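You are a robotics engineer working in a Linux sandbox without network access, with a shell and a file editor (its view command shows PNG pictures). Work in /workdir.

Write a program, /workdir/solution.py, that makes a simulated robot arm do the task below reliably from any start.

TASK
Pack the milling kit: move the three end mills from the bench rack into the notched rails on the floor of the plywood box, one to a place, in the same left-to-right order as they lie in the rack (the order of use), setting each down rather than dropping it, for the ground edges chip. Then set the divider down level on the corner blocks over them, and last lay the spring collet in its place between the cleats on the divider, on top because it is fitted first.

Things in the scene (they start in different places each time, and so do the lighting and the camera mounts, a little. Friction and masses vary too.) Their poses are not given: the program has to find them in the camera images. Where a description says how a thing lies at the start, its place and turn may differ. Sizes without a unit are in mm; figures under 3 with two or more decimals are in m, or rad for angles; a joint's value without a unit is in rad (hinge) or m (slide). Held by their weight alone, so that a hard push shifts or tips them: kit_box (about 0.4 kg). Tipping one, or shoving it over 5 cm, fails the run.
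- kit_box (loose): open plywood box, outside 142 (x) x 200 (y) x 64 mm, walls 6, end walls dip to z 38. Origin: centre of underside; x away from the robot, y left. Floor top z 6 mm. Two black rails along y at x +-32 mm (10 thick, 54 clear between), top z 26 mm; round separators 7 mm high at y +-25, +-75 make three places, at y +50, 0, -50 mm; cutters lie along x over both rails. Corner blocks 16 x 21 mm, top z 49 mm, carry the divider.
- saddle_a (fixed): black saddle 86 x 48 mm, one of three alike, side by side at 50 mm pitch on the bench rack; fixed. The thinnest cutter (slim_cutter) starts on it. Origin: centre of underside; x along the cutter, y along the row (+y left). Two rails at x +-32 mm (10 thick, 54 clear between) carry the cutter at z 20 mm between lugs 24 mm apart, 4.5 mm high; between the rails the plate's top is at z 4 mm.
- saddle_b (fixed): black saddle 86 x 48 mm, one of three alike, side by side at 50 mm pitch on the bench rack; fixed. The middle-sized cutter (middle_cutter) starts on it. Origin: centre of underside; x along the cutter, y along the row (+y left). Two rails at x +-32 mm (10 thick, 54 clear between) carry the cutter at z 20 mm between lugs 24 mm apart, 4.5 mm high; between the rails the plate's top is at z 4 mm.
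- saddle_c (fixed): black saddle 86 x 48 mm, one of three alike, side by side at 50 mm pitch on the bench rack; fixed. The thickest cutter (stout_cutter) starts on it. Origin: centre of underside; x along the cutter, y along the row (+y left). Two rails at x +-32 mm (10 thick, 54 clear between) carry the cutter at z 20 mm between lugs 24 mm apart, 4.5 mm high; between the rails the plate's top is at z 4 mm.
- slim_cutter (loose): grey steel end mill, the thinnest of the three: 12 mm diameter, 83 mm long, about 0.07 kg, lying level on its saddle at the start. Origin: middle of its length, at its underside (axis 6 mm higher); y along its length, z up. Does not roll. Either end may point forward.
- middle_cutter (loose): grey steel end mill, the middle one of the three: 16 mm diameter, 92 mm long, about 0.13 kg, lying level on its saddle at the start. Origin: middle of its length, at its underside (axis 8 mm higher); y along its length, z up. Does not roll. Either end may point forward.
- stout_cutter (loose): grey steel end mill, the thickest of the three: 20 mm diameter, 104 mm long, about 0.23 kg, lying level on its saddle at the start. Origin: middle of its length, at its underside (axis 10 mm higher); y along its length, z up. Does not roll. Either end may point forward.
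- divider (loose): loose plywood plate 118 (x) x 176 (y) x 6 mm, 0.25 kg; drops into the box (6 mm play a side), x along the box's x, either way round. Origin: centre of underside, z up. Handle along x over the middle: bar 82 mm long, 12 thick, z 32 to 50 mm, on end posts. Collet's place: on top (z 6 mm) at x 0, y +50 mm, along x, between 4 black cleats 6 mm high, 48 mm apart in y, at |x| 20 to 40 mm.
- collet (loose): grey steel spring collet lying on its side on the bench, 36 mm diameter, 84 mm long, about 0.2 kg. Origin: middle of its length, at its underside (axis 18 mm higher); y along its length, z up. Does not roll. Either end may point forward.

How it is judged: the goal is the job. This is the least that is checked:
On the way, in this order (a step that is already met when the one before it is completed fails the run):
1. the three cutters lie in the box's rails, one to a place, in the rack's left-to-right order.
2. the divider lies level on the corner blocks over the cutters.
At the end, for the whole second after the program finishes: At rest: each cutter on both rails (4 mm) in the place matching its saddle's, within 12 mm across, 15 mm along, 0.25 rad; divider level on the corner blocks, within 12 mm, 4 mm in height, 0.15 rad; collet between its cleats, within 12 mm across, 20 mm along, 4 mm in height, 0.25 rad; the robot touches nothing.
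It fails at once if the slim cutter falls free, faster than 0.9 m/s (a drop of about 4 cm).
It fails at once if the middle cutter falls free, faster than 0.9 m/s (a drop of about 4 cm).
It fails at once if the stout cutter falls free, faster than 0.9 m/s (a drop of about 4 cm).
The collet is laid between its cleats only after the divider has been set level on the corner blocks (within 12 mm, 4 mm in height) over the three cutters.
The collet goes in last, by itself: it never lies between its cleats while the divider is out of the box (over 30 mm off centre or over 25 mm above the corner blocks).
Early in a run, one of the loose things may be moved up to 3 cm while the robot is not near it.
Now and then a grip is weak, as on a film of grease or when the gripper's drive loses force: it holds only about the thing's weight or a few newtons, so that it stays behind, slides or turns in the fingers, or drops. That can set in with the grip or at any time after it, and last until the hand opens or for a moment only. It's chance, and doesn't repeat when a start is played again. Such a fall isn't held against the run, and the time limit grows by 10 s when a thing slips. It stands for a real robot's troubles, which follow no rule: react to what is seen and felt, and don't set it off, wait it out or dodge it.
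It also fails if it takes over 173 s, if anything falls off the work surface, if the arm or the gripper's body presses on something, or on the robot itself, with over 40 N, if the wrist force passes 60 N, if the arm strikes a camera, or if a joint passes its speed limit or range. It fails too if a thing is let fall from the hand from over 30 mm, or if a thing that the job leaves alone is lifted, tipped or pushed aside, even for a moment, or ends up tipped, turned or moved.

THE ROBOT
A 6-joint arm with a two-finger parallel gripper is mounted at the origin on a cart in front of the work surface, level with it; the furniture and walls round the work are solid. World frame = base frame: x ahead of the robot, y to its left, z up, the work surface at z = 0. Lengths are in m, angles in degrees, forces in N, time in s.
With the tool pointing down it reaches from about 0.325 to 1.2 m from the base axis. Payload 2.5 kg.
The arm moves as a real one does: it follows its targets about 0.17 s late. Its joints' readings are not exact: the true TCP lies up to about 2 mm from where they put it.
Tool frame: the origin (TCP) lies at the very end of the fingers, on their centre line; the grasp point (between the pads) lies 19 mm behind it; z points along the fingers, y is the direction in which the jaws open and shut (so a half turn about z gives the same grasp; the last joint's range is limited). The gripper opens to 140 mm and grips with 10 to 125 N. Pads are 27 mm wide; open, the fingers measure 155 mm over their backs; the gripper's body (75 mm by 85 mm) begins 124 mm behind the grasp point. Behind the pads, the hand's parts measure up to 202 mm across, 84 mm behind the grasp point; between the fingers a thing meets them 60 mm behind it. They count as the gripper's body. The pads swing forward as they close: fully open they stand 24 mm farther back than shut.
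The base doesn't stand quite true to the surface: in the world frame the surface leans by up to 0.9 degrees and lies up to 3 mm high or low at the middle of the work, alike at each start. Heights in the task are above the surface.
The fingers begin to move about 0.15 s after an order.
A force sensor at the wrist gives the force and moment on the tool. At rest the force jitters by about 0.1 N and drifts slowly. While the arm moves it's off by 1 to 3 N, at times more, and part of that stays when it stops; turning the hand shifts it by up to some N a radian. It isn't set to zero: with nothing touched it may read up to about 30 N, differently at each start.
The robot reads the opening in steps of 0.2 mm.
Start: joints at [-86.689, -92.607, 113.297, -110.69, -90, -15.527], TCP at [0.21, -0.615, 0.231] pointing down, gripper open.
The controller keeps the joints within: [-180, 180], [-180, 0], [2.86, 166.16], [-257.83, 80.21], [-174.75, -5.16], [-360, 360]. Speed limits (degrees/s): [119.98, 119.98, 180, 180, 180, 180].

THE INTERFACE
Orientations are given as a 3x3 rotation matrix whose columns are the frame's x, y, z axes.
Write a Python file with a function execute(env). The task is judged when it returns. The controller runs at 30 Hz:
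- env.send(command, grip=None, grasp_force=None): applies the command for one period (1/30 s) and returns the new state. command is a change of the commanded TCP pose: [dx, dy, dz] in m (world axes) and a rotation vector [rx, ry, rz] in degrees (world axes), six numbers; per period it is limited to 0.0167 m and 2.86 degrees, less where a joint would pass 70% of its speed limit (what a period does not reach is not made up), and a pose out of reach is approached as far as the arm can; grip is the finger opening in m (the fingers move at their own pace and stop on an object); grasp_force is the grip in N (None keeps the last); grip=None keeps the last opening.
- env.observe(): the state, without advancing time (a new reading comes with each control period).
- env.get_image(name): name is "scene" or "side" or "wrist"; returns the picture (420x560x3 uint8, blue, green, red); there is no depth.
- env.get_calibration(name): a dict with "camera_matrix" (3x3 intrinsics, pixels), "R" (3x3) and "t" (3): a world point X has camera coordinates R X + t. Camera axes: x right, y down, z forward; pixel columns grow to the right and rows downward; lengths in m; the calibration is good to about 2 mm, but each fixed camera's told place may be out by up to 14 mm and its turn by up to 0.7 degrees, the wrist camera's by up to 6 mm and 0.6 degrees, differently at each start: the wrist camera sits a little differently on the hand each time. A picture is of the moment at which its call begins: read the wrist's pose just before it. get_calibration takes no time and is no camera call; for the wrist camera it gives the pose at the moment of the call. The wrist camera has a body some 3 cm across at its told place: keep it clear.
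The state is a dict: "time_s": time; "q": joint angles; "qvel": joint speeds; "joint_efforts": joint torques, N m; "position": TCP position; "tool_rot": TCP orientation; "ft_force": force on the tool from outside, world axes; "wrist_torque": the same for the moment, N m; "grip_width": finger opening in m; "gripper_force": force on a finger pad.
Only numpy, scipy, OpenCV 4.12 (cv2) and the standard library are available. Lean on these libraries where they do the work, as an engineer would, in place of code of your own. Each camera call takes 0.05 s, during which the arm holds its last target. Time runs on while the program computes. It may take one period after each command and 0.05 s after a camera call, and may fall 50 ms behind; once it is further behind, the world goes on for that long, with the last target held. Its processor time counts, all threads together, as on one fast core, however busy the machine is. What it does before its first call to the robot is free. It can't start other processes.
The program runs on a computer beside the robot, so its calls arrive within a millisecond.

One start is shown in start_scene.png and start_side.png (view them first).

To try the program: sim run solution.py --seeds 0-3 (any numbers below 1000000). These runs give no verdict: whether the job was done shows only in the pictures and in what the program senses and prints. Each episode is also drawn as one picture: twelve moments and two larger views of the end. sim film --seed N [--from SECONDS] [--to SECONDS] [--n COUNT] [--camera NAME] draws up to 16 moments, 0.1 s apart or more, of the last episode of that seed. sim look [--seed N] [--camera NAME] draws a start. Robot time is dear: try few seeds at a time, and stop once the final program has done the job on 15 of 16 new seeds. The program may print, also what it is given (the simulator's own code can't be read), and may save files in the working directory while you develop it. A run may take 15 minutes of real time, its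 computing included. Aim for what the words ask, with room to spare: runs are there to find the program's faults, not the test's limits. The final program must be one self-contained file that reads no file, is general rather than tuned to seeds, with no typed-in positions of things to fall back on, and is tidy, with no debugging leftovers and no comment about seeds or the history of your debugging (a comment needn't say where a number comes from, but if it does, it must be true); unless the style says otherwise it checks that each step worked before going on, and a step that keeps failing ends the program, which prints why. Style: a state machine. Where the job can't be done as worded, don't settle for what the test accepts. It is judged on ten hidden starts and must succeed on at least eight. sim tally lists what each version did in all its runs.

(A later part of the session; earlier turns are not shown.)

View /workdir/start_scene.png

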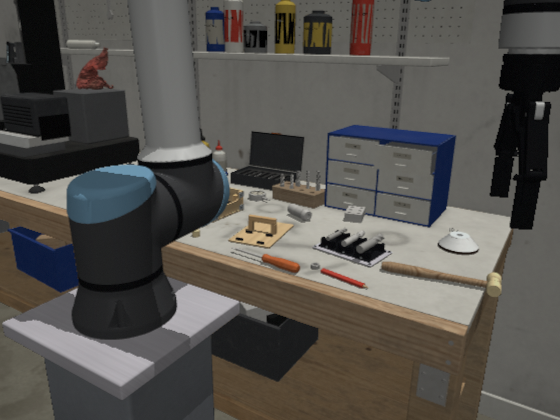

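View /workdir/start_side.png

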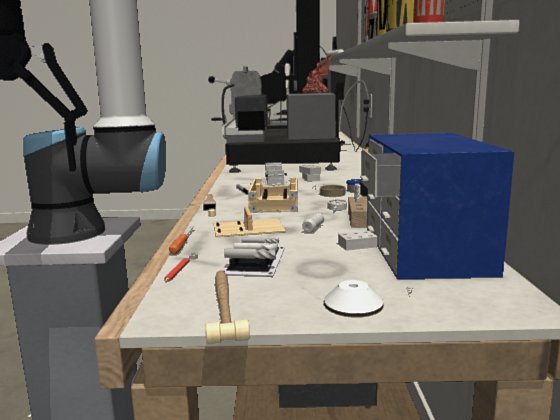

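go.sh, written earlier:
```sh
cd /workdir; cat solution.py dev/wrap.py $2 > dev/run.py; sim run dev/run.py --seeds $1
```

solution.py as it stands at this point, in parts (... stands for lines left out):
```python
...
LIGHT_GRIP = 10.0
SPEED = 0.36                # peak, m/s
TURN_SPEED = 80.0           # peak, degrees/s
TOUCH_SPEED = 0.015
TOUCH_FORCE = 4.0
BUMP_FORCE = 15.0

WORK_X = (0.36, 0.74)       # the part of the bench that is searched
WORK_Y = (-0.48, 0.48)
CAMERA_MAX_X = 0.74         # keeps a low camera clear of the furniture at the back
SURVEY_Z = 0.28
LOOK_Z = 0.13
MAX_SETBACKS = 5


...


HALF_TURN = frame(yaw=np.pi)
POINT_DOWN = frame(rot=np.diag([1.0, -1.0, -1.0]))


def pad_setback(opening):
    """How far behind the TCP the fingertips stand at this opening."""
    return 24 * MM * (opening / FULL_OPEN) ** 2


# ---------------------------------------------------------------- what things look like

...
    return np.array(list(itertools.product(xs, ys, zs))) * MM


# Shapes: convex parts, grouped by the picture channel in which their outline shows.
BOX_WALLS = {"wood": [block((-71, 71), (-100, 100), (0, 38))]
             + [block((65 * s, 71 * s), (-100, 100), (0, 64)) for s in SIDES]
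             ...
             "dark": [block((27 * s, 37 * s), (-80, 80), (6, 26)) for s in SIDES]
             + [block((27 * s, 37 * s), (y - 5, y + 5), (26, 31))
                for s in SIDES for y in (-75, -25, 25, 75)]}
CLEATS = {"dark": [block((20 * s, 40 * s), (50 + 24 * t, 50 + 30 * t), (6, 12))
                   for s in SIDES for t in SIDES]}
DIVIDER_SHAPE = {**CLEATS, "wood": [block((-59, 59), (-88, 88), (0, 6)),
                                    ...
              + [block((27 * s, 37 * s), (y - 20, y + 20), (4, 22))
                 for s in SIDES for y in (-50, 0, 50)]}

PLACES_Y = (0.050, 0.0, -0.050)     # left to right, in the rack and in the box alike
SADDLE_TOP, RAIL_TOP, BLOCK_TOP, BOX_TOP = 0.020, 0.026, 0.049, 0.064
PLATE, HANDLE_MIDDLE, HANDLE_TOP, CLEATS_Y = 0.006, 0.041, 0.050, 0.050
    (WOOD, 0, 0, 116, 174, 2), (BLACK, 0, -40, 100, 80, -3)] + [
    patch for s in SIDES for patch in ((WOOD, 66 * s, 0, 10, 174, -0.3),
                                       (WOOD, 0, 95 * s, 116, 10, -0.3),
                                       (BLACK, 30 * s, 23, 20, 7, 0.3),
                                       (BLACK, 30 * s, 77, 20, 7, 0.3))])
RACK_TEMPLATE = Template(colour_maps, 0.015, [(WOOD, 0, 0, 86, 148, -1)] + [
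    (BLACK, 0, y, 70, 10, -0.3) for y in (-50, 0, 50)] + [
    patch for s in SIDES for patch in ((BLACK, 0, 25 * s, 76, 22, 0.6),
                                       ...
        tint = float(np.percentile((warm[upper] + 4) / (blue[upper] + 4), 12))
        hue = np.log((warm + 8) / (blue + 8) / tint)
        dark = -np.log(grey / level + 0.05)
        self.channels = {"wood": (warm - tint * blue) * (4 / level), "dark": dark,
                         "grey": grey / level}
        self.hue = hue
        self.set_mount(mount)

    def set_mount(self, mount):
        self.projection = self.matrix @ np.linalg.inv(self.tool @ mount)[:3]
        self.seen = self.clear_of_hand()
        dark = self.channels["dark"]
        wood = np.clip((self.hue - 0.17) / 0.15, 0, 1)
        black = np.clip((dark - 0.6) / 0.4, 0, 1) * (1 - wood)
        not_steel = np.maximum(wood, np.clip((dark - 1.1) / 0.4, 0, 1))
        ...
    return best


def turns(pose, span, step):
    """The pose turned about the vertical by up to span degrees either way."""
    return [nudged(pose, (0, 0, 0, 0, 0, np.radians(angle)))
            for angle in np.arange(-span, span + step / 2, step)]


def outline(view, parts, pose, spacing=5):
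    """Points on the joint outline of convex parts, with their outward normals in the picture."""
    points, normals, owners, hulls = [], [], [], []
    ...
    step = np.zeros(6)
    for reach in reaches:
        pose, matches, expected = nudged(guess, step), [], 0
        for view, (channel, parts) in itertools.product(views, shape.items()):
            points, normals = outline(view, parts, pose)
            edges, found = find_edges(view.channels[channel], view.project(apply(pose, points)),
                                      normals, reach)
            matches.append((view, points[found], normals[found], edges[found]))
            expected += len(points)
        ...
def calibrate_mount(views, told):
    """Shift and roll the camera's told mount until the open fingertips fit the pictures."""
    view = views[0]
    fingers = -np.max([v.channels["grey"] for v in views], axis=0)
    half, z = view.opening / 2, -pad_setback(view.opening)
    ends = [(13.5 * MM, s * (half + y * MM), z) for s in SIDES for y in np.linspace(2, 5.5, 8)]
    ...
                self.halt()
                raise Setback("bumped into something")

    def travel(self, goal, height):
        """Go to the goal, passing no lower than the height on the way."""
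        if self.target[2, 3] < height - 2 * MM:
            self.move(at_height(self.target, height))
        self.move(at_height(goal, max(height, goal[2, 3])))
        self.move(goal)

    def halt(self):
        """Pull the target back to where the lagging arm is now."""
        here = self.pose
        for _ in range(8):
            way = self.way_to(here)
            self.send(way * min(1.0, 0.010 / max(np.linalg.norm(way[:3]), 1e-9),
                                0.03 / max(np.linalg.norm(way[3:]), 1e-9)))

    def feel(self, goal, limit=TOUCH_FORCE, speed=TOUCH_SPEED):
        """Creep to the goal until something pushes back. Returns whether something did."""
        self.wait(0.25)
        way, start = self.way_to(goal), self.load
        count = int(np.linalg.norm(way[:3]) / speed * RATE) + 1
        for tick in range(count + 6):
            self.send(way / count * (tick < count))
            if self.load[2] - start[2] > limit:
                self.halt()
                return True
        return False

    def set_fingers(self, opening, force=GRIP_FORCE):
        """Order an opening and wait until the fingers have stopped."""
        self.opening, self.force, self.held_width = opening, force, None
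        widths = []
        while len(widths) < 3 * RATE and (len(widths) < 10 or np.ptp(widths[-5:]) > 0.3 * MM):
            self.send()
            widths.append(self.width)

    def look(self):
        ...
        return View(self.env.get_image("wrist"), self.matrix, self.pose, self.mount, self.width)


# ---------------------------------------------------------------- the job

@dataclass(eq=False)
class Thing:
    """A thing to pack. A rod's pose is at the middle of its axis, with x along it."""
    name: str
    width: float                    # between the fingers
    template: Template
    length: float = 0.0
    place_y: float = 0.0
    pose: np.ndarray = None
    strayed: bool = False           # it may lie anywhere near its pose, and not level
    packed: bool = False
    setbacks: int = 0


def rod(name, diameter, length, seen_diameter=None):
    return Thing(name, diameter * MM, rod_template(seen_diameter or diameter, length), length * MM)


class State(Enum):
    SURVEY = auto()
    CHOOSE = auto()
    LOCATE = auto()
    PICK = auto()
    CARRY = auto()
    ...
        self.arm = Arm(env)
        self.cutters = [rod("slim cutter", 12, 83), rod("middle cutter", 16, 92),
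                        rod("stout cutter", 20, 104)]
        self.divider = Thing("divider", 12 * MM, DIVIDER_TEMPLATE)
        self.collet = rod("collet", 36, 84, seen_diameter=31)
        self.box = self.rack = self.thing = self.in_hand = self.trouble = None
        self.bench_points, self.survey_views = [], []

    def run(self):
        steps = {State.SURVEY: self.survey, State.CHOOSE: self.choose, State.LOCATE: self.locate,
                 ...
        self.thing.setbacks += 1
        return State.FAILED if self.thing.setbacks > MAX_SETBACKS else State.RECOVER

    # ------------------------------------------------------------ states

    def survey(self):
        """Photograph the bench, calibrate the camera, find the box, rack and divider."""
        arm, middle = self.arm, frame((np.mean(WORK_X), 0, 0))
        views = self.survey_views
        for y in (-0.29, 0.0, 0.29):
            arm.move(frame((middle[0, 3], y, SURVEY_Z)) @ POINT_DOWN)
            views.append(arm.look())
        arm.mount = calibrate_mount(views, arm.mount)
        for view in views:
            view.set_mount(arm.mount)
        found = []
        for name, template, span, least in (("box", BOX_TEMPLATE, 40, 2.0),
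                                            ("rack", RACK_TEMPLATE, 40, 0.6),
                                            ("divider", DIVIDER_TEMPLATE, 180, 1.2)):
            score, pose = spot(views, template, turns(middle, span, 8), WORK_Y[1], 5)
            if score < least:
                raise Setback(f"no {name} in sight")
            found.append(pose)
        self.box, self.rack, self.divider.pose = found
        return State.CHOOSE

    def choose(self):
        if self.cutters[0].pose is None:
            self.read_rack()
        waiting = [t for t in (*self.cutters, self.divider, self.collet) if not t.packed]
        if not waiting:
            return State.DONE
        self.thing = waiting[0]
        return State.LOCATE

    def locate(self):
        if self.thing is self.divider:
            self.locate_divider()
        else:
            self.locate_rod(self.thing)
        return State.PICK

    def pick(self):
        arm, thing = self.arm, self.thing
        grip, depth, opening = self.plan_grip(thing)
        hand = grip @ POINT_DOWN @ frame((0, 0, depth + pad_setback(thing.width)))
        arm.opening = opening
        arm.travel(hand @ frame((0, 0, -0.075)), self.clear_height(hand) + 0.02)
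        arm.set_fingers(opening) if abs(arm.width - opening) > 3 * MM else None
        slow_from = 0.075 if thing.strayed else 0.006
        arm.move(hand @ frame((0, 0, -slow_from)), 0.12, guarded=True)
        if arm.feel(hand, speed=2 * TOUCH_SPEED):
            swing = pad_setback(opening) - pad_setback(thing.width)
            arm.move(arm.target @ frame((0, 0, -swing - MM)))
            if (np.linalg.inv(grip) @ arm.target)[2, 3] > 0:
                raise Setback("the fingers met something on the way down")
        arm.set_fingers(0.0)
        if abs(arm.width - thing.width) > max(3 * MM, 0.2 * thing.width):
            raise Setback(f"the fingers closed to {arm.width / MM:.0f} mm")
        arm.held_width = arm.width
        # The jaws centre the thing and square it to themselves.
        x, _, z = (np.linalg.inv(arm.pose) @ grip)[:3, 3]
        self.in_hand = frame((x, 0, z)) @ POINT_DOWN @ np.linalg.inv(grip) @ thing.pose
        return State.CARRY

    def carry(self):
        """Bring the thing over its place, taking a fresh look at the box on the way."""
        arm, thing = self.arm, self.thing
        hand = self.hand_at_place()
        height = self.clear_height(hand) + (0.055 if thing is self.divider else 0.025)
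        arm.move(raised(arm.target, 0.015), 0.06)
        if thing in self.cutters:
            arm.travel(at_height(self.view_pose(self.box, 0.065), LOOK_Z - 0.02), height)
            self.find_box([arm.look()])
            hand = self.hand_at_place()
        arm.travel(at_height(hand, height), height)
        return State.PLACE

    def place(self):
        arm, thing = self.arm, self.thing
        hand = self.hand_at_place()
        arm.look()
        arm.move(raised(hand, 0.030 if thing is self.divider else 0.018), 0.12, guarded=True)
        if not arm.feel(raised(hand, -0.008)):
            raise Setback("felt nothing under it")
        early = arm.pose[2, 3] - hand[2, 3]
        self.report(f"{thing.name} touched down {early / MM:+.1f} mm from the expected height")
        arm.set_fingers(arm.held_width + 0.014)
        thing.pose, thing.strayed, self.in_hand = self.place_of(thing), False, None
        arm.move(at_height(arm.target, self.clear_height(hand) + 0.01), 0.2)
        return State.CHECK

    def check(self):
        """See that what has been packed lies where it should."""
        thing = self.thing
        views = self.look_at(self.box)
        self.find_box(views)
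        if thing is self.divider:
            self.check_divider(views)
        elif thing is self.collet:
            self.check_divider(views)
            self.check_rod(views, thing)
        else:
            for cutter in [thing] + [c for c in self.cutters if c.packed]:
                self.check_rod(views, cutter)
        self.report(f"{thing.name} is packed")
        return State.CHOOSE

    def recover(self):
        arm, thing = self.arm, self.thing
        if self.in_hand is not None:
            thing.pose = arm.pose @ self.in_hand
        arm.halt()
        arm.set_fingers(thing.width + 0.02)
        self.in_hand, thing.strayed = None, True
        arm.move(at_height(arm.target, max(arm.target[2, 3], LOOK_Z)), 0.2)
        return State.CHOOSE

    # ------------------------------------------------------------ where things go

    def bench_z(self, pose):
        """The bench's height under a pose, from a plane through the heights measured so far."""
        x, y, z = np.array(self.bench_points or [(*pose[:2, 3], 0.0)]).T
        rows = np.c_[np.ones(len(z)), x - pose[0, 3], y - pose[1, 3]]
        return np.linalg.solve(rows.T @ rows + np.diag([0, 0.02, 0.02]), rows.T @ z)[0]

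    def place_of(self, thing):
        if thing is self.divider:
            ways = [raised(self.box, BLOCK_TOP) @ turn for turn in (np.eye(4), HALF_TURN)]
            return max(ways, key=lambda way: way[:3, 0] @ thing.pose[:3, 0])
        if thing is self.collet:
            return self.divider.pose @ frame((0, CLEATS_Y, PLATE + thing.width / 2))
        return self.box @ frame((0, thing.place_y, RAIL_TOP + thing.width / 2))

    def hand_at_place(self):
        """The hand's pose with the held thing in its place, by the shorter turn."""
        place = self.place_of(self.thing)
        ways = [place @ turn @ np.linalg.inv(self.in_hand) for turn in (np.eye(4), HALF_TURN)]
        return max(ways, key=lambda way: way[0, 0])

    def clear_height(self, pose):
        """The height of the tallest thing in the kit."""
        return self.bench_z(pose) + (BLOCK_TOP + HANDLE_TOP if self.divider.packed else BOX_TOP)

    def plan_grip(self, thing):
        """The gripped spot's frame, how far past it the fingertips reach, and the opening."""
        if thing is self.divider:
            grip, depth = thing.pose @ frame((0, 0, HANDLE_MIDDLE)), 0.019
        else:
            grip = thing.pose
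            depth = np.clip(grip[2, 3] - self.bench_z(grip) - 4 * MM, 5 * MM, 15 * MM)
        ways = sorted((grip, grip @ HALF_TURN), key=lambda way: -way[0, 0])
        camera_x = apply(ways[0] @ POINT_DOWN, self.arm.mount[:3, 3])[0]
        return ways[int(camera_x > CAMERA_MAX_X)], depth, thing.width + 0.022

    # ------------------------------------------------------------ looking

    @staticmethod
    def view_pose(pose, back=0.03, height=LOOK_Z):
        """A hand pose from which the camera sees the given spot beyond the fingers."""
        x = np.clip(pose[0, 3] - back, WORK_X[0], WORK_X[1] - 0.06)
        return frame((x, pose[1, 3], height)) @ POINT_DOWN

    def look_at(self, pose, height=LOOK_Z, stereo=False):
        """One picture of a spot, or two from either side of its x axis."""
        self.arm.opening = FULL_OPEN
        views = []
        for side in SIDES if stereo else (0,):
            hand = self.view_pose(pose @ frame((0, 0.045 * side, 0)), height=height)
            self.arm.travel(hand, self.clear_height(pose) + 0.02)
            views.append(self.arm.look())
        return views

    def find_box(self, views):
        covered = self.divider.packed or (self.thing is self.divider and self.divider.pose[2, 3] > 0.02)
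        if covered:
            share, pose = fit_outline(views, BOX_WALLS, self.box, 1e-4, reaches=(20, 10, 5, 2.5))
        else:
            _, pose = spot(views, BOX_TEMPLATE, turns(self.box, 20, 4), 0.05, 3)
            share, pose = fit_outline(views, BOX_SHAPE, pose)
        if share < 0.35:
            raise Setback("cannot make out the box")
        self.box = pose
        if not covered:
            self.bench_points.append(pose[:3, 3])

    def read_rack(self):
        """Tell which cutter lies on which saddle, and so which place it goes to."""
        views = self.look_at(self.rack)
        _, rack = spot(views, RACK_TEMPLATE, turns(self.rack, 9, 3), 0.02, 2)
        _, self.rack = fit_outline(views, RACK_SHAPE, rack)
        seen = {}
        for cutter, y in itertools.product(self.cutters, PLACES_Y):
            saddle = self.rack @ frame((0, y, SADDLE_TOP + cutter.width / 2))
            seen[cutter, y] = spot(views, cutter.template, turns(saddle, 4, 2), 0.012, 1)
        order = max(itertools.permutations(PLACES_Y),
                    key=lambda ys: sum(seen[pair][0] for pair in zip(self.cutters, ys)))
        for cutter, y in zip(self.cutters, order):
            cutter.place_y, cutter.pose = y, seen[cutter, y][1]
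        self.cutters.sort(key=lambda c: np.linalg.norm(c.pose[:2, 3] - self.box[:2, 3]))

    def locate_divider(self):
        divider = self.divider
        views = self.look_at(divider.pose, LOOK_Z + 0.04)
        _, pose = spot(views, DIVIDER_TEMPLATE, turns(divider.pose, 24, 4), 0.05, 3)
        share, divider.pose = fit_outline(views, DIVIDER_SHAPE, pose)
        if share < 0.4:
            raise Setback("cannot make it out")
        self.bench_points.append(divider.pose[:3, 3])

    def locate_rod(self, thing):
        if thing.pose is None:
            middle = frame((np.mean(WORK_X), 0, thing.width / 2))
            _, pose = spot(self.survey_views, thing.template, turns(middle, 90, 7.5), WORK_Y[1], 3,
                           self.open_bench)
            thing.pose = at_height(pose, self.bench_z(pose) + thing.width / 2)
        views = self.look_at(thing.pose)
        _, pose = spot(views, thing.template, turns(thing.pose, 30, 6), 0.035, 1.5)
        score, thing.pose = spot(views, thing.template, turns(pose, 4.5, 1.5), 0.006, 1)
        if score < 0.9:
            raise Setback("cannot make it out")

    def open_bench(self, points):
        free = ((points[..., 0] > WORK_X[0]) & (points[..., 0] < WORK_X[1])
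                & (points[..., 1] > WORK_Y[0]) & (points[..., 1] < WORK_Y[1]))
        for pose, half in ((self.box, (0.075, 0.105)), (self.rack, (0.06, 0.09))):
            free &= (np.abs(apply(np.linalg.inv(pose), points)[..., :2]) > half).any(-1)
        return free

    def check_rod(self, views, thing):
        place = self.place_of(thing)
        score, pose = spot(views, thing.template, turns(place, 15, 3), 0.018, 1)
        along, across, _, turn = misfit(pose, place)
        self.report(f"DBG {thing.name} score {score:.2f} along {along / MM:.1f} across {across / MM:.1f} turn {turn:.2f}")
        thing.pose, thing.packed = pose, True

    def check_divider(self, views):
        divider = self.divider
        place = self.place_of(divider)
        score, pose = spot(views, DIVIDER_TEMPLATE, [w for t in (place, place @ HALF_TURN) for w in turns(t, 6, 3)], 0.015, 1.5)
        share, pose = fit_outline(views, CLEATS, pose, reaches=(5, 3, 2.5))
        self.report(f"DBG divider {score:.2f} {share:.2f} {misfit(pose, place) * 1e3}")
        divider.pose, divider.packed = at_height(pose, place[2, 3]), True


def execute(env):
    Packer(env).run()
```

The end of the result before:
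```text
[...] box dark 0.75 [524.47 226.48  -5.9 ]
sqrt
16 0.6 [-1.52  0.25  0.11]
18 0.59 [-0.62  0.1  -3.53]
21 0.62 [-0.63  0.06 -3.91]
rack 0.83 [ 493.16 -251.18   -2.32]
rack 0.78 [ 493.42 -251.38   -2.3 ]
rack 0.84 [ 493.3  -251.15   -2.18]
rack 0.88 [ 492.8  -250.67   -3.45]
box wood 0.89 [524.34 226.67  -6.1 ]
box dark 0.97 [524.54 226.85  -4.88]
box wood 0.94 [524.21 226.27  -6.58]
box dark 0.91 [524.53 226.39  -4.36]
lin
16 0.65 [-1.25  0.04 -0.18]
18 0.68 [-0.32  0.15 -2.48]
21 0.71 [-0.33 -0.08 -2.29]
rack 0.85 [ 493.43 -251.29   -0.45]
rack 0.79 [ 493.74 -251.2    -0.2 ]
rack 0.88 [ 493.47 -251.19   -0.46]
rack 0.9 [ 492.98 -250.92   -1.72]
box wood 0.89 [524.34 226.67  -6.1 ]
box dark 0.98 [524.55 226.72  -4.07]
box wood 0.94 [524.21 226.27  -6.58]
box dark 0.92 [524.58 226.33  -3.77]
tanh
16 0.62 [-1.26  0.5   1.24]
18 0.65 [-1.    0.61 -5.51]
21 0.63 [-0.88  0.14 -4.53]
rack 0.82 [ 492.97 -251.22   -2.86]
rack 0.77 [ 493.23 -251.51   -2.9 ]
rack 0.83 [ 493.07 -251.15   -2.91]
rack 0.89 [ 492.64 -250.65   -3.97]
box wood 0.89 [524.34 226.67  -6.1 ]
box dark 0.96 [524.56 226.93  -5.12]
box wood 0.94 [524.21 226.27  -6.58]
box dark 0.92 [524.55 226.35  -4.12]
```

```bash
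cd /workdir; python3 - <<'E'
s=open('solution.py').read()
def rep(a,b,n=1):
    global s
    assert s.count(a)>=1,a
    s=s.replace(a,b)
rep("50 + 30 * t","50 + 32 * t")
rep("(BLACK, 30 * s, 23, 20, 7, 0.3)","(BLACK, 30 * s, 22, 20, 8, 0.3)")
rep("(BLACK, 30 * s, 77, 20, 7, 0.3)","(BLACK, 30 * s, 78, 20, 8, 0.3)")
rep('"dark": [','"black": [')
rep('''        self.channels = {"wood": (warm - tint * blue) * (4 / level), "dark": dark,
                         "grey": grey / level}
        self.hue = hue
''','''        self.hue, self.dark, self.grey = hue, dark, grey / level
        # For each material, a channel that ignores shadows and one that puts edges true.
        wood = (warm - tint * blue) * (4 / level)
        self.channels = {"wood": (wood, wood), "black": (dark, -2 * self.grey)}
''')
rep('''        dark = self.channels["dark"]
''','''        dark = self.dark
''')
rep('v.channels["grey"]','v.grey')
rep('''            edges, found = find_edges(view.channels[channel], view.project(apply(pose, points)),
                                      normals, reach)''','''            edges, found = find_edges(view.channels[material][reach == reaches[-1]],
                                      view.project(apply(pose, points)), normals, reach)''')
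rep("for view, (channel, parts) in","for view, (material, parts) in")
rep("# Shapes: convex parts, grouped by the picture channel in which their outline shows.","# Shapes: convex parts, grouped by the material whose outline shows in a picture.")
rep('''PLACES_Y = (''','''# Solids that the fingers must miss.
BOX_SOLIDS = (BOX_WALLS["wood"][1:] + BOX_SHAPE["black"] + [block((-71, 71), (-100, 100), (0, 6))]
              + [block((-71, 71), (94 * s, 100 * s), (0, 38)) for s in SIDES]
              + [block((49 * s, 65 * s), (73 * t, 94 * t), (0, 49)) for s in SIDES for t in SIDES])
DIVIDER_SOLIDS = DIVIDER_SHAPE["wood"] + CLEATS["black"]
RACK_SOLIDS = RACK_SHAPE["black"]

PLACES_Y = (''')
rep('''def outline(view''','''def variants(poses, yaw=(0,), height=(0,), pitch=(0,)):
    """Every combination of a turn about the vertical, a rise (mm) and a pitch (degrees)."""
    return [pitched(nudged(pose, (0, 0, h * MM, 0, 0, np.radians(a))), np.radians(b))
            for pose, a, h, b in itertools.product(poses, yaw, height, pitch)]


def outline(view''')
a=s.index("def turns(");b=s.index("def variants(")
s=s[:a]+'''def around(span, step):
    return np.arange(-span, span + step / 2, step)


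'''+s[b:]
rep('''def pad_setback(''','''def distance_to(points, pose, corners):
    """Signed distance from each point to a block given by its corners in the pose's frame."""
    local = apply(np.linalg.inv(pose), points)
    beyond = np.maximum(corners.min(0) - local, local - corners.max(0))
    return np.linalg.norm(beyond.clip(0), axis=-1) + beyond.max(-1).clip(None, 0)


def pad_setback(''')
rep('''TOUCH_SPEED = 0.015
TOUCH_FORCE = 4.0
BUMP_FORCE = 15.0
''','''CREEP_SPEED = 0.016
TOUCH_SPEED = 0.007
TOUCH_FORCE = 3.5
SEAT_FORCE = 10.0
BUMP_FORCE = 15.0
''')
rep('''LOOK_Z = 0.13
''','''SEARCH_Z = 0.22
LOOK_Z = 0.13
''')
a=s.index("    def travel(");b=s.index("    def set_fingers(")
s=s[:a]+'''    def travel(self, goal, height):
        """Go to the goal, passing no lower than the height on the way."""
        if self.target[2, 3] < height - 2 * MM:
            self.move(at_height(self.target, height))
        above = at_height(goal, max(height, goal[2, 3]))
        if abs(yaw_of(goal) - yaw_of(self.target)) > 0.95 * np.pi:      # do not wind the wrist up
            halfway = (above[:3, 3] + self.target[:3, 3]) / 2
            self.move(frame(halfway, (yaw_of(goal) + yaw_of(self.target)) / 2) @ POINT_DOWN)
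        self.move(above)
        self.move(goal)

    def halt(self):
        """Pull the target back to where the lagging arm is now."""
        here = self.pose
        for _ in range(10):
            way = self.way_to(here)
            self.send(way / max(1.0, np.linalg.norm(way[:3]) / 0.010, np.linalg.norm(way[3:]) / 0.03))

    def feel(self, goal, slow_within, limit=TOUCH_FORCE):
        """Creep to the goal until something pushes up. Returns whether something did."""
        self.wait(0.25)
        start, spare = self.load, 6
        while spare:
            way = self.way_to(goal)
            left = np.linalg.norm(way[:3])
            stride = (TOUCH_SPEED if left < slow_within else CREEP_SPEED) / RATE
            self.send(way * stride / max(left, stride))
            spare -= left < stride
            if self.load[2] - start[2] > limit:
                self.halt()
                return True
        return False

'''+s[b:]
a=s.index("@dataclass(eq=False)");b=s.index("class State(")
s=s[:a]+'''@dataclass(eq=False)
class Thing:
    """A thing to pack. A rod's pose is at the middle of its axis, with x along it."""
    name: str
    width: float                    # between the fingers
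    template: Template
    solids: list
    least_score: float              # a poorer match of the template is something else
    place_y: float = 0.0
    pose: np.ndarray = None
    strayed: bool = False           # it may lie anywhere near its pose, and not level
    packed: bool = False
    setbacks: int = 0


def rod(name, diameter, length, seen_diameter=None, least_score=1.0):
    r, half = diameter / 2, length / 2
    return Thing(name, diameter * MM, rod_template(seen_diameter or diameter, length),
                 [block((-half, half), (-r, r), (-r, r))], least_score)


'''+s[b:]
rep('''Thing("divider", 12 * MM, DIVIDER_TEMPLATE)''','''Thing("divider", 12 * MM, DIVIDER_TEMPLATE, DIVIDER_SOLIDS, 1.2)''')
rep('''rod("collet", 36, 84, seen_diameter=31)''','''rod("collet", 36, 84, seen_diameter=31, least_score=0.85)''')
a=s.index("    # ------------------------------------------------------------ states")
s=s[:a]+'''    # ------------------------------------------------------------ states

    def survey(self):
        """Photograph the bench, calibrate the camera and find everything."""
        views = self.first_views = self.look_over_bench()
        self.arm.mount = calibrate_mount(views, self.arm.mount)
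        for view in views:
            view.set_mount(self.arm.mount)

        def find(name, template, yaws, least, pixel=5, height=0.0, allowed=None):
            guesses = variants([raised(WORK_MIDDLE, height)], yaws)
            score, pose = spot(views, template, guesses, WORK_Y[1], pixel, allowed)
            if score < least:
                raise Setback(f"no {name} in sight")
            return pose

        self.box = find("box", BOX_TEMPLATE, around(40, 8), 1.8)
        self.rack = find("rack", RACK_TEMPLATE, around(40, 8), 0.6)
        self.divider.pose = find("divider", DIVIDER_TEMPLATE, around(180, 8), 1.2)
        self.collet.pose = find("collet", self.collet.template, around(90, 7.5), 0.4, 2.5,
                                self.collet.width / 2, self.on_open_bench)
        self.read_rack()
        return State.CHOOSE

    def choose(self):
        waiting = [thing for thing in self.things if not thing.packed]
        if not waiting:
            return State.DONE
        self.thing = waiting[0]
        return State.LOCATE

    def locate(self):
        """Measure the thing from close up: it may have been moved, or have fallen."""
        thing = self.thing
        if thing is self.divider:
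            self.search_divider() if thing.strayed else self.locate_divider()
        else:
            self.search_rod(thing) if thing.strayed else self.locate_rod(thing)
        if thing.strayed and self.lies_in_place(thing, 3 * MM):
            self.report(f"{thing.name} lies in its place")
            thing.packed, thing.strayed = True, False
            return State.CHOOSE
        return State.PICK

    def pick(self):
        arm, thing = self.arm, self.thing
        grip, opening = self.plan_grip(thing)
        depth = HANDLE_DEPTH if thing is self.divider else ROD_DEPTH
        hand = grip @ POINT_DOWN @ frame((0, 0, depth + pad_setback(thing.width)))
        arm.opening = opening
        arm.travel(hand @ frame((0, 0, -0.075)), self.kit_top() + 0.02)
        arm.await_fingers()
        arm.move(hand @ frame((0, 0, -0.045 if thing.strayed else -0.006)), 0.1, guarded=True)
        if arm.feel(hand, slow_within=0.0):
            swing = pad_setback(opening) - pad_setback(thing.width)
            arm.move(arm.target @ frame((0, 0, -swing - 0.5 * MM)))
            if (np.linalg.inv(grip) @ arm.target)[2, 3] > MM:
                raise Setback("the fingers met something on the way down")
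        arm.set_fingers(0.0)
        if abs(arm.width - thing.width) > 3 * MM:
            raise Setback(f"the fingers closed to {arm.width / MM:.0f} mm")
        arm.held_width = arm.width
        # The jaws centre the thing and square it to themselves.
        x, _, z = (np.linalg.inv(arm.pose) @ grip)[:3, 3]
        self.in_hand = frame((x, 0, z)) @ POINT_DOWN @ np.linalg.inv(grip) @ thing.pose
        return State.CARRY

    def carry(self):
        """Bring the thing over its place, with a fresh look at the box unless it blocks the view."""
        arm, thing = self.arm, self.thing
        height = self.kit_top() + (0.065 if thing is self.divider else 0.04)
        arm.move(raised(arm.target, 0.02), 0.06, guarded=True)
        if thing is not self.divider:
            arm.travel(self.view_pose(self.box, max(height, 0.115), back=0.06), height)
            self.find_box([arm.look()])
        arm.travel(at_height(self.hand_at_place(), height), height)
        return State.PLACE

    def place(self):
        """Lower the thing until it is felt to rest, and only then let go."""
        arm, thing = self.arm, self.thing
        hand = self.hand_at_place()
        beyond = raised(hand, -0.008)
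        arm.move(raised(hand, 0.032 if thing is self.divider else 0.02), 0.1, guarded=True)
        if not arm.feel(beyond, slow_within=0.014):
            raise Setback("felt nothing under it")
        self.report(f"DBG {thing.name} touched down {(arm.pose[2, 3] - hand[2, 3]) / MM:+.1f}")
        if arm.pose[2, 3] > hand[2, 3] + 4 * MM:
            # It has slid or turned in the fingers: a light grip lets it settle level.
            arm.force = LIGHT_GRIP
            arm.feel(hand, slow_within=np.inf, limit=SEAT_FORCE)
            self.report(f"DBG {thing.name} seated {(arm.pose[2, 3] - hand[2, 3]) / MM:+.1f}")
        thing.pose, self.in_hand = arm.pose @ self.in_hand, None
        thing.strayed = arm.pose[2, 3] > hand[2, 3] + 4 * MM
        arm.set_fingers(arm.held_width + 0.014)
        arm.move(at_height(arm.target, self.kit_top() + 0.01), 0.2)
        return State.LOCATE if thing.strayed else State.CHECK

    def check(self):
        """See that the thing lies in its place, and that the cutters beside it still do."""
        thing = self.thing
        views = self.look_at(self.box)
        self.find_box(views)
        beside = [c for c in self.cutters if c.packed] if thing in self.cutters else []
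        for self.thing in beside + [thing]:
            self.confirm(self.thing, views)
        self.report(f"{thing.name} is packed")
        return State.CHOOSE

    def recover(self):
        """Back away. Keep hold of what is still held; look afresh for what is not."""
        arm, thing = self.arm, self.thing
        if self.in_hand is not None:
            thing.pose = arm.pose @ self.in_hand
        arm.halt()
        if arm.held_width is not None:
            return State.CARRY
        self.in_hand, thing.strayed, thing.packed = None, True, False
        arm.set_fingers(min(arm.width + 0.012, FULL_OPEN) if arm.opening == 0 else arm.opening)
        arm.move(at_height(arm.target, max(arm.target[2, 3], LOOK_Z)), 0.2)
        return State.CHOOSE

    # ------------------------------------------------------------ where things go

    def bench_z(self, pose):
        """The bench's height under a pose, from a plane through the heights measured so far."""
        x, y, z = np.array(list(self.bench_points.values()) or [(0.0, 0.0, 0.0)]).T
        rows = np.c_[np.ones(len(z)), x - pose[0, 3], y - pose[1, 3]]
        return np.linalg.solve(rows.T @ rows + np.diag([0, 0.02, 0.02]), rows.T @ z)[0]

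    def kit_top(self):
        handle_in_box = self.thing is self.collet or self.divider.strayed
        return self.box[2, 3] + (BLOCK_TOP + HANDLE_TOP if handle_in_box else BOX_TOP)

    def place_of(self, thing):
        if thing is self.divider:
            return raised(self.box, BLOCK_TOP)
        if thing is self.collet:
            return self.divider.pose @ frame((0, CLEATS_Y, PLATE + thing.width / 2))
        return self.box @ frame((0, thing.place_y, RAIL_TOP + thing.width / 2))

    def hand_at_place(self):
        """The hand's pose with the held thing in its place and the camera facing forward."""
        place = self.place_of(self.thing)
        ways = [place @ turn @ np.linalg.inv(self.in_hand) for turn in (np.eye(4), HALF_TURN)]
        return max(ways, key=lambda way: way[0, 0])

    def lies_in_place(self, thing, height_margin):
        place = self.place_of(thing)
        along, across, height, turn = misfit(thing.pose, place)
        self.report(f"DBG {thing.name} along {along / MM:.1f} across {across / MM:.1f} h {height / MM:.1f} turn {turn:.2f} tilt {tilt_of(thing.pose):.2f}")
        if thing is self.divider:
            fits = max(along, across) < 7.5 * MM and turn < 0.09 and tilt_of(thing.pose) < 0.05
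        else:
            fits = along < 9 * MM and across < 8 * MM and turn < 0.17 and tilt_of(thing.pose) < 0.11
        if not fits or height > height_margin:
            return False
        thing.pose = frame((*thing.pose[:2, 3], place[2, 3]), yaw_of(thing.pose))
        return True

    def plan_grip(self, thing):
        """The frame of the spot to grip, and the opening with which to come down on it."""
        if thing is self.divider:
            grip, opening = thing.pose @ frame((0, 0, HANDLE_MIDDLE)), thing.width + 0.024
        else:
            pitch = -np.arcsin(thing.pose[2, 0])
            upright = np.clip(pitch, -MAX_LEAN, MAX_LEAN) - pitch
            options = [(pitched(thing.pose @ frame((x * MM, 0, 0)), upright), thing.width + gap * MM,
                        0.1 * abs(x) - 0.1 * gap) for x in around(24, 6) for gap in (22, 15, 9)]
            grip, opening, _ = min(options, key=lambda o: o[2] - self.finger_room(*o[:2]) / MM)
        ways = sorted((grip, grip @ HALF_TURN), key=lambda way: -way[0, 0])
        camera_x = apply(ways[0] @ POINT_DOWN, self.arm.mount[:3, 3])[0]
        return ways[int(camera_x > CAMERA_MAX_X)], opening

    def finger_room(self, grip, opening):
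        """How clear of everything else the open fingers stand at a grip, up to 4 mm."""
        points = apply(grip, [(x * MM, s * (opening / 2 + share * (7.5 + z / 8) * MM), (z - 3) * MM)
                              for x in around(13.5, 4.5) for s in SIDES for share in (0, 0.5, 1)
                              for z in range(0, 60, 6)])
        obstacles = [(self.box, BOX_SOLIDS), (self.rack, RACK_SOLIDS)]
        obstacles += [(t.pose, t.solids) for t in self.things if t is not self.thing]
        return min(4 * MM, *(distance_to(points, pose, solid).min()
                             for pose, solids in obstacles for solid in solids))

    # ------------------------------------------------------------ looking

    @staticmethod
    def view_pose(pose, height, back=0.03):
        """A hand pose from which the camera sees the given spot beyond the fingers."""
        x = np.clip(pose[0, 3] - back, WORK_X[0], WORK_X[1] - 0.06)
        return frame((x, pose[1, 3], height)) @ POINT_DOWN

    def look_from(self, hands):
        self.arm.opening = FULL_OPEN
        views = []
        for hand in hands:
            self.arm.travel(hand, LOOK_Z - 0.02)
            views.append(self.arm.look())
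        return views

    def look_over_bench(self):
        ys = sorted((-0.29, 0.0, 0.29), key=lambda y: y * np.sign(-self.arm.pose[1, 3]))
        return self.look_from([WORK_MIDDLE @ frame((0, y, SURVEY_Z)) @ POINT_DOWN for y in ys])

    def look_at(self, pose, height=LOOK_Z):
        return self.look_from([self.view_pose(pose, height)])

    def look_from_both_sides(self, pose, height):
        level = frame(pose[:3, 3], yaw_of(pose))
        return self.look_from([self.view_pose(level @ frame((0, 0.045 * s, 0)), height) for s in SIDES])

    def find_box(self, views):
        if self.thing in self.cutters:
            _, pose = spot(views, BOX_TEMPLATE, variants([self.box], around(20, 4)), 0.05, 3)
            share, pose = fit_outline(views, BOX_SHAPE, frame(pose[:3, 3], yaw_of(pose)))
        else:       # the divider may hide the rails
            share, pose = fit_outline(views, BOX_WALLS, self.box, 1e-4, reaches=(14, 8, 4, 2.5))
        if share < 0.3:
            raise Setback("cannot make out the box")
        for thing in self.things:
            if thing.packed:
                thing.pose = pose @ np.linalg.inv(self.box) @ thing.pose
        self.box, self.bench_points["box"] = pose, pose[:3, 3]

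    def read_rack(self):
        """Tell which cutter lies on which saddle, and so which place it goes to."""
        views = self.look_at(self.rack)
        _, rack = spot(views, RACK_TEMPLATE, variants([self.rack], around(9, 3)), 0.02, 2)
        share, self.rack = fit_outline(views, RACK_SHAPE, rack)
        if share < 0.3:
            raise Setback("cannot make out the rack")
        seen = {}
        for cutter, y in itertools.product(self.cutters, PLACES_Y):
            saddle = self.rack @ frame((0, y, SADDLE_TOP + cutter.width / 2))
            seen[cutter, y] = spot(views, cutter.template, variants([saddle], around(4, 2)), 0.012, 1)
        order = max(itertools.permutations(PLACES_Y),
                    key=lambda ys: sum(seen[pair][0] for pair in zip(self.cutters, ys)))
        for cutter, y in zip(self.cutters, order):
            cutter.place_y, cutter.pose = y, seen[cutter, y][1]
        # Nearest the box first, so that none is carried over another in the rack.
        self.cutters.sort(key=lambda c: np.linalg.norm(c.pose[:2, 3] - self.box[:2, 3]))

    def locate_divider(self):
        divider = self.divider
        views = self.look_at(divider.pose, LOOK_Z + 0.04)
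        _, pose = spot(views, divider.template, variants([divider.pose], around(24, 4)), 0.05, 3)
        share, pose = fit_outline(views, DIVIDER_SHAPE, pose)
        if share < 0.4:
            raise Setback("cannot make it out")
        divider.pose, self.bench_points["divider"] = pose, pose[:3, 3]

    def search_divider(self):
        """Find the divider at any height and lean, by its cleats seen from two sides."""
        divider = self.divider
        near = frame((*divider.pose[:2, 3], self.bench_z(divider.pose)))
        views = self.look_at(near, SURVEY_Z)
        _, pose = spot(views, divider.template, variants([near], around(180, 6), (0, 30, 60)), 0.13, 3)
        cleats = frame((0, CLEATS_Y, PLATE))
        views = self.look_from_both_sides(pose @ frame((0, CLEATS_Y / 2, 0), np.pi / 2), LOOK_Z + 0.07)
        centre = at_height(pose @ cleats, near[2, 3] + PLATE)
        for guesses, radius, pixel in (
                (lambda c: variants([c], around(12, 6), range(0, 90, 8)), 0.03, 2),
                (lambda c: variants([c @ frame(rot=Rotation.from_euler("x", roll, True).as_matrix())
                                     for roll in around(30, 10)], around(4, 4), around(4, 4), around(30, 10)),
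                 0.008, 2)):
            _, centre = spot(views, CLEATS_TEMPLATE, guesses(centre), radius, pixel)
        pose = centre @ np.linalg.inv(cleats)
        clear_of_box = np.linalg.norm(pose[:2, 3] - self.box[:2, 3]) > 0.2
        share, pose = fit_outline(views, DIVIDER_SHAPE if clear_of_box else CLEATS, pose,
                                  0.02, 0.2, reaches=(10 if clear_of_box else 4, 4, 2.5))
        if share < 0.3:
            raise Setback("cannot find it")
        divider.pose = pose
        self.find_box(self.look_at(self.box, LOOK_Z + 0.03))

    def locate_rod(self, thing):
        pose = thing.pose
        if thing is self.collet:
            pose = at_height(pose, self.bench_z(pose) + thing.width / 2)
        views = self.look_at(pose)
        radius = 0.045 if thing is self.collet else 0.025
        _, pose = spot(views, thing.template, variants([pose], around(30, 6)), radius, 1.5)
        score, pose = spot(views, thing.template, variants([pose], around(4.5, 1.5)), 0.006, 1)
        if score < thing.least_score:
            raise Setback("it is not where it was")
        thing.pose = pose

    def search_rod(self, thing):
        """Find a rod near where it was lost, or else anywhere; then measure height and slope."""
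        near = frame((*thing.pose[:2, 3], self.bench_z(thing.pose) + thing.width / 2))
        pose = self.likeliest_rod(thing, self.look_at(near, SEARCH_Z), near, 0.14)
        if pose is None:
            pose = self.likeliest_rod(thing, self.look_over_bench(),
                                      at_height(WORK_MIDDLE, near[2, 3]), WORK_Y[1])
        if pose is None:
            raise Setback("cannot find it")
        views = self.look_from_both_sides(pose, LOOK_Z + 0.02)
        pose = at_height(pose, self.bench_z(pose) + thing.width / 2)
        for yaws, heights, pitches, radius, pixel in (
                (around(6, 6), range(0, 76, 5), around(45, 15), 0.022, 1.5),
                (around(4, 2), around(4, 2), around(10, 5), 0.006, 1),
                (around(1, 1), around(1, 1), around(4, 2), 0.004, 1)):
            score, pose = spot(views, thing.template, variants([pose], yaws, heights, pitches),
                               radius, pixel, lambda points: self.clear_of_other_rods(thing, points))
        if score < thing.least_score:
            raise Setback("cannot make it out")
        thing.pose = pose

    def likeliest_rod(self, thing, views, near, radius):
        """The best match that is not clutter, which would show in the first pictures too."""
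        clutter = []

        def allowed(points):
            free = in_work_area(points, 0.02) & self.clear_of_other_rods(thing, points)
            for pose in clutter:
                free &= distance_to(points, pose, block((-30, 30), (-8, 8), (-50, 50))) > 0
            return free

        guesses = variants([near], around(90, 6), (0, 30, 60) if len(views) == 1 else (10,))
        for _ in range(4):
            score, pose = spot(views, thing.template, guesses, radius, 2, allowed)
            if score < 0.85 * thing.least_score:
                break
            on_saddles = distance_to(pose[:3, 3], self.rack, block((-36, 36), (-66, 66), (-50, 150))) < 0
            before = max(spot([view], thing.template, variants([pose], height=range(-60, 31, 15)), 0.004, 2)[0]
                         for view in self.first_views)
            if thing is self.collet or on_saddles or before < 0.7 * score:
                return pose
            clutter.append(pose)
        return None

    def clear_of_other_rods(self, thing, points):
        free = np.ones(points.shape[:-1], bool)
        if thing is not self.collet:        # by its turn the cutters are hidden
            for other in (*self.cutters, self.collet):
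                if other is not thing:
                    free &= distance_to(points, other.pose, other.solids[0] * (1, 1, 1.5)) > 2 * MM
        return free

    def on_open_bench(self, points):
        return (in_work_area(points) & (distance_to(points, self.box, BOX_WALLS["wood"][0]) > 0.01)
                & (distance_to(points, self.rack, RACK_SOLIDS[0]) > 0.028))

    def confirm(self, thing, views):
        place = self.place_of(thing)
        if thing is self.divider:
            guesses = variants([place, place @ HALF_TURN], around(6, 3))
            score, pose = spot(views, thing.template, guesses, 0.015, 1.5)
            _, pose = fit_outline(views, CLEATS, pose, reaches=(4, 3, 2.5))
        else:
            score, pose = spot(views, thing.template, variants([place], around(15, 3)), 0.018, 1)
        thing.pose = pose
        thing.packed = score > thing.least_score and self.lies_in_place(thing, 6 * MM)
        if not thing.packed:
            raise Setback("it is not in its place")


def execute(env):
    Packer(env).run()
'''
rep('''        self.bench_points, self.survey_views = [], []
''','''        self.bench_points, self.first_views = {}, []

    @property
    def things(self):
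        return [*self.cutters, self.divider, self.collet]
''')
rep('''MAX_SETBACKS = 5''','''ROD_DEPTH = 0.013           # how far the fingertips reach past the middle of what they grip
HANDLE_DEPTH = 0.019
MAX_LEAN = np.radians(30)
MAX_SETBACKS = 5''')
rep('''POINT_DOWN = frame(rot=np.diag([1.0, -1.0, -1.0]))
''','''POINT_DOWN = frame(rot=np.diag([1.0, -1.0, -1.0]))
WORK_MIDDLE = frame((np.mean(WORK_X), np.mean(WORK_Y), 0))


def in_work_area(points, margin=0.0):
    low, high = np.array([WORK_X, WORK_Y]).T
    return ((points[..., :2] > low - margin) & (points[..., :2] < high + margin)).all(-1)
''')
rep('''RACK_TEMPLATE = ''','''CLEATS_TEMPLATE = Template(colour_maps, 0.004, [(WOOD, 0, 0, 100, 72, 0.5)] + [
    patch for s in SIDES for t in SIDES for patch in ((BLACK, 30 * s, 28 * t, 20, 8, 0.6),
                                                      (BLACK, 30 * s, 28 * t, 30, 18, -0.5))])
RACK_TEMPLATE = ''')
a=s.index("    def set_fingers(");b=s.index("# ---------------------------------------------------------------- the job")
s=s[:a]+'''    def set_fingers(self, opening):
        """Order an opening and wait until the fingers have stopped."""
        self.opening, self.force, self.held_width = opening, GRIP_FORCE, None
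        widths = []
        while len(widths) < 3 * RATE and (len(widths) < 10 or np.ptp(widths[-5:]) > 0.3 * MM):
            self.send()
            widths.append(self.width)

    def await_fingers(self):
        for _ in range(2 * RATE):
            if self.held_width is not None or abs(self.width - self.opening) < MM:
                break
            self.send()

    def look(self):
        self.wait(0.3)
        self.await_fingers()
        self.state = self.env.observe()
        return View(self.env.get_image("wrist"), self.matrix, self.pose, self.mount, self.width)


'''+s[b:]
open('solution.py','w').write(s)
E
bash dev/go.sh 4-7
```

```text
seed 4: ran (84.29 s, 1.56 s of it while the program computed)
  peaks (forces smoothed over 0.04 s; joint_speed as a share of its limit): {'wrist_N': 10.62, 'joint_speed': 0.6}
  printed:
      20.4 s  DBG middle cutter touched down -0.4
      22.6 s  DBG middle cutter along 0.0 across 0.0 h 0.0 turn 0.00 tilt 0.00
      22.6 s  middle cutter is packed
      36.7 s  DBG slim cutter touched down -0.2
      38.9 s  DBG middle cutter along 0.0 across 0.0 h 0.0 turn 0.00 tilt 0.00
      38.9 s  DBG slim cutter along 0.0 across 0.0 h 0.0 turn 0.00 tilt 0.00
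      38.9 s  slim cutter is packed
      53.4 s  DBG stout cutter touched down -0.2
      55.7 s  DBG middle cutter along 0.0 across 0.0 h 0.0 turn 0.00 tilt 0.00
      55.7 s  DBG slim cutter along 0.0 across 0.0 h 0.0 turn 0.00 tilt 0.00
      55.7 s  DBG stout cutter along 2.0 across 1.0 h 0.0 turn 0.00 tilt 0.00
      55.7 s  stout cutter is packed
      67.8 s  DBG divider touched down +0.4
      69.7 s  DBG divider along 0.5 across 0.2 h 2.7 turn 0.00 tilt 0.00
      69.7 s  divider is packed
      81.0 s  DBG collet touched down +0.5
      82.9 s  DBG collet along 0.0 across 0.0 h 0.0 turn 0.00 tilt 0.00
      82.9 s  collet is packed
      82.9 s  the kit is packed
    log r16330_0
seed 5: ran (90.65 s, 1.55 s of it while the program computed)
  peaks (forces smoothed over 0.04 s; joint_speed as a share of its limit): {'wrist_N': 12.08, 'joint_speed': 0.57}
  printed:
      22.4 s  DBG middle cutter touched down +0.1
      24.6 s  DBG middle cutter along 1.0 across 1.0 h 0.0 turn 0.00 tilt 0.00
      24.6 s  middle cutter is packed
      38.8 s  DBG stout cutter touched down +2.7
      40.9 s  DBG middle cutter along 1.0 across 1.0 h 0.0 turn 0.00 tilt 0.00
      40.9 s  DBG stout cutter along 1.0 across 1.0 h 0.0 turn 0.00 tilt 0.00
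      40.9 s  stout cutter is packed
      56.0 s  DBG slim cutter touched down +0.1
      58.3 s  DBG middle cutter along 1.0 across 1.0 h 0.0 turn 0.00 tilt 0.00
      58.3 s  DBG stout cutter along 1.0 across 1.0 h 0.0 turn 0.00 tilt 0.00
      58.3 s  DBG slim cutter along 0.0 across 0.0 h 0.0 turn 0.00 tilt 0.00
      58.3 s  slim cutter is packed
      70.8 s  DBG divider touched down -0.3
      72.6 s  DBG divider along 0.1 across 0.8 h 3.7 turn 0.00 tilt 0.00
      72.6 s  divider is packed
      87.3 s  DBG collet touched down -0.0
      89.3 s  DBG collet along 2.0 across 1.0 h 0.0 turn 0.00 tilt 0.00
      89.3 s  collet is packed
      89.3 s  the kit is packed
    log r27500_0
seed 6: ran (99.7 s, 2.13 s of it while the program computed)
  peaks (forces smoothed over 0.04 s; joint_speed as a share of its limit): {'wrist_N': 34.11, 'joint_speed': 0.47}
  printed:
      19.4 s  DBG stout cutter touched down +4.0
      21.6 s  DBG stout cutter along 2.0 across 0.0 h 0.0 turn 0.00 tilt 0.00
      21.6 s  stout cutter is packed
      34.6 s  DBG slim cutter touched down -0.2
      36.7 s  DBG stout cutter along 2.0 across 0.0 h 0.0 turn 0.00 tilt 0.00
      36.7 s  DBG slim cutter along 2.0 across 0.0 h 0.0 turn 0.00 tilt 0.00
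      36.7 s  slim cutter is packed
      50.1 s  DBG middle cutter touched down -0.2
      52.4 s  DBG stout cutter along 2.0 across 0.0 h 0.0 turn 0.00 tilt 0.00
      52.4 s  DBG slim cutter along 1.0 across 0.0 h 0.0 turn 0.00 tilt 0.00
      52.4 s  DBG middle cutter along 1.0 across 1.0 h 0.0 turn 0.00 tilt 0.00
      52.4 s  middle cutter is packed
      63.9 s  DBG divider touched down +4.1
      64.7 s  DBG divider seated +4.1
      70.4 s  DBG divider along 0.3 across 1.4 h 4.3 turn 0.00 tilt 0.09
      81.4 s  DBG divider touched down -3.9
      83.2 s  DBG divider along 0.3 across 0.3 h 1.6 turn 0.00 tilt 0.00
      83.2 s  divider is packed
      88.8 s  CARRY collet: bumped into something
      96.3 s  DBG collet touched down -2.0
      98.3 s  DBG collet along 0.9 across 1.1 h 0.0 turn 0.05 tilt 0.00
      98.3 s  collet is packed
      98.3 s  the kit is packed
    log r09645_0
seed 7: ran (112.55 s, 3.73 s of it while the program computed)
  peaks (forces smoothed over 0.04 s; joint_speed as a share of its limit): {'wrist_N': 20.64, 'joint_speed': 0.58}
  printed:
      21.1 s  DBG slim cutter touched down +0.1
      23.4 s  DBG slim cutter along 2.0 across 1.0 h 0.0 turn 0.00 tilt 0.00
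      23.4 s  slim cutter is packed
      29.4 s  CARRY stout cutter: it slipped out of the fingers
      34.5 s  DBG stout cutter along 117.2 across 406.3 h 0.0 turn 0.21 tilt 0.00
      47.8 s  DBG stout cutter touched down -0.9
      50.0 s  DBG slim cutter along 2.0 across 1.0 h 0.0 turn 0.00 tilt 0.00
      50.0 s  DBG stout cutter along 1.0 across 1.0 h 0.0 turn 0.00 tilt 0.00
      50.0 s  stout cutter is packed
      63.1 s  DBG middle cutter touched down -0.4
      65.4 s  DBG slim cutter along 3.0 across 1.0 h 0.0 turn 0.00 tilt 0.00
      65.4 s  DBG stout cutter along 1.0 across 1.0 h 0.0 turn 0.00 tilt 0.00
      65.4 s  DBG middle cutter along 3.0 across 0.0 h 0.0 turn 0.00 tilt 0.00
      65.4 s  middle cutter is packed
      76.7 s  DBG divider touched down +4.3
      77.5 s  DBG divider seated +4.3
      83.2 s  DBG divider along 0.0 across 1.5 h 5.1 turn 0.00 tilt 0.09
      94.2 s  DBG divider touched down -4.5
      96.1 s  DBG divider along 0.9 across 0.2 h 4.0 turn 0.00 tilt 0.00
      96.1 s  divider is packed
     101.8 s  CARRY collet: bumped into something
     109.2 s  DBG collet touched down -1.6
     111.2 s  DBG collet along 0.9 across 1.1 h 0.0 turn 0.05 tilt 0.00
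     111.2 s  collet is packed
     111.2 s  the kit is packed
    log r17275_0
seed 4 drawn, picture: /workdir/pics/film_12_4.png
seed 5 drawn, picture: /workdir/pics/film_12_5.png
seed 6 drawn, picture: /workdir/pics/film_12_6.png
seed 7 drawn, picture: /workdir/pics/film_12_7.png
4 run
```

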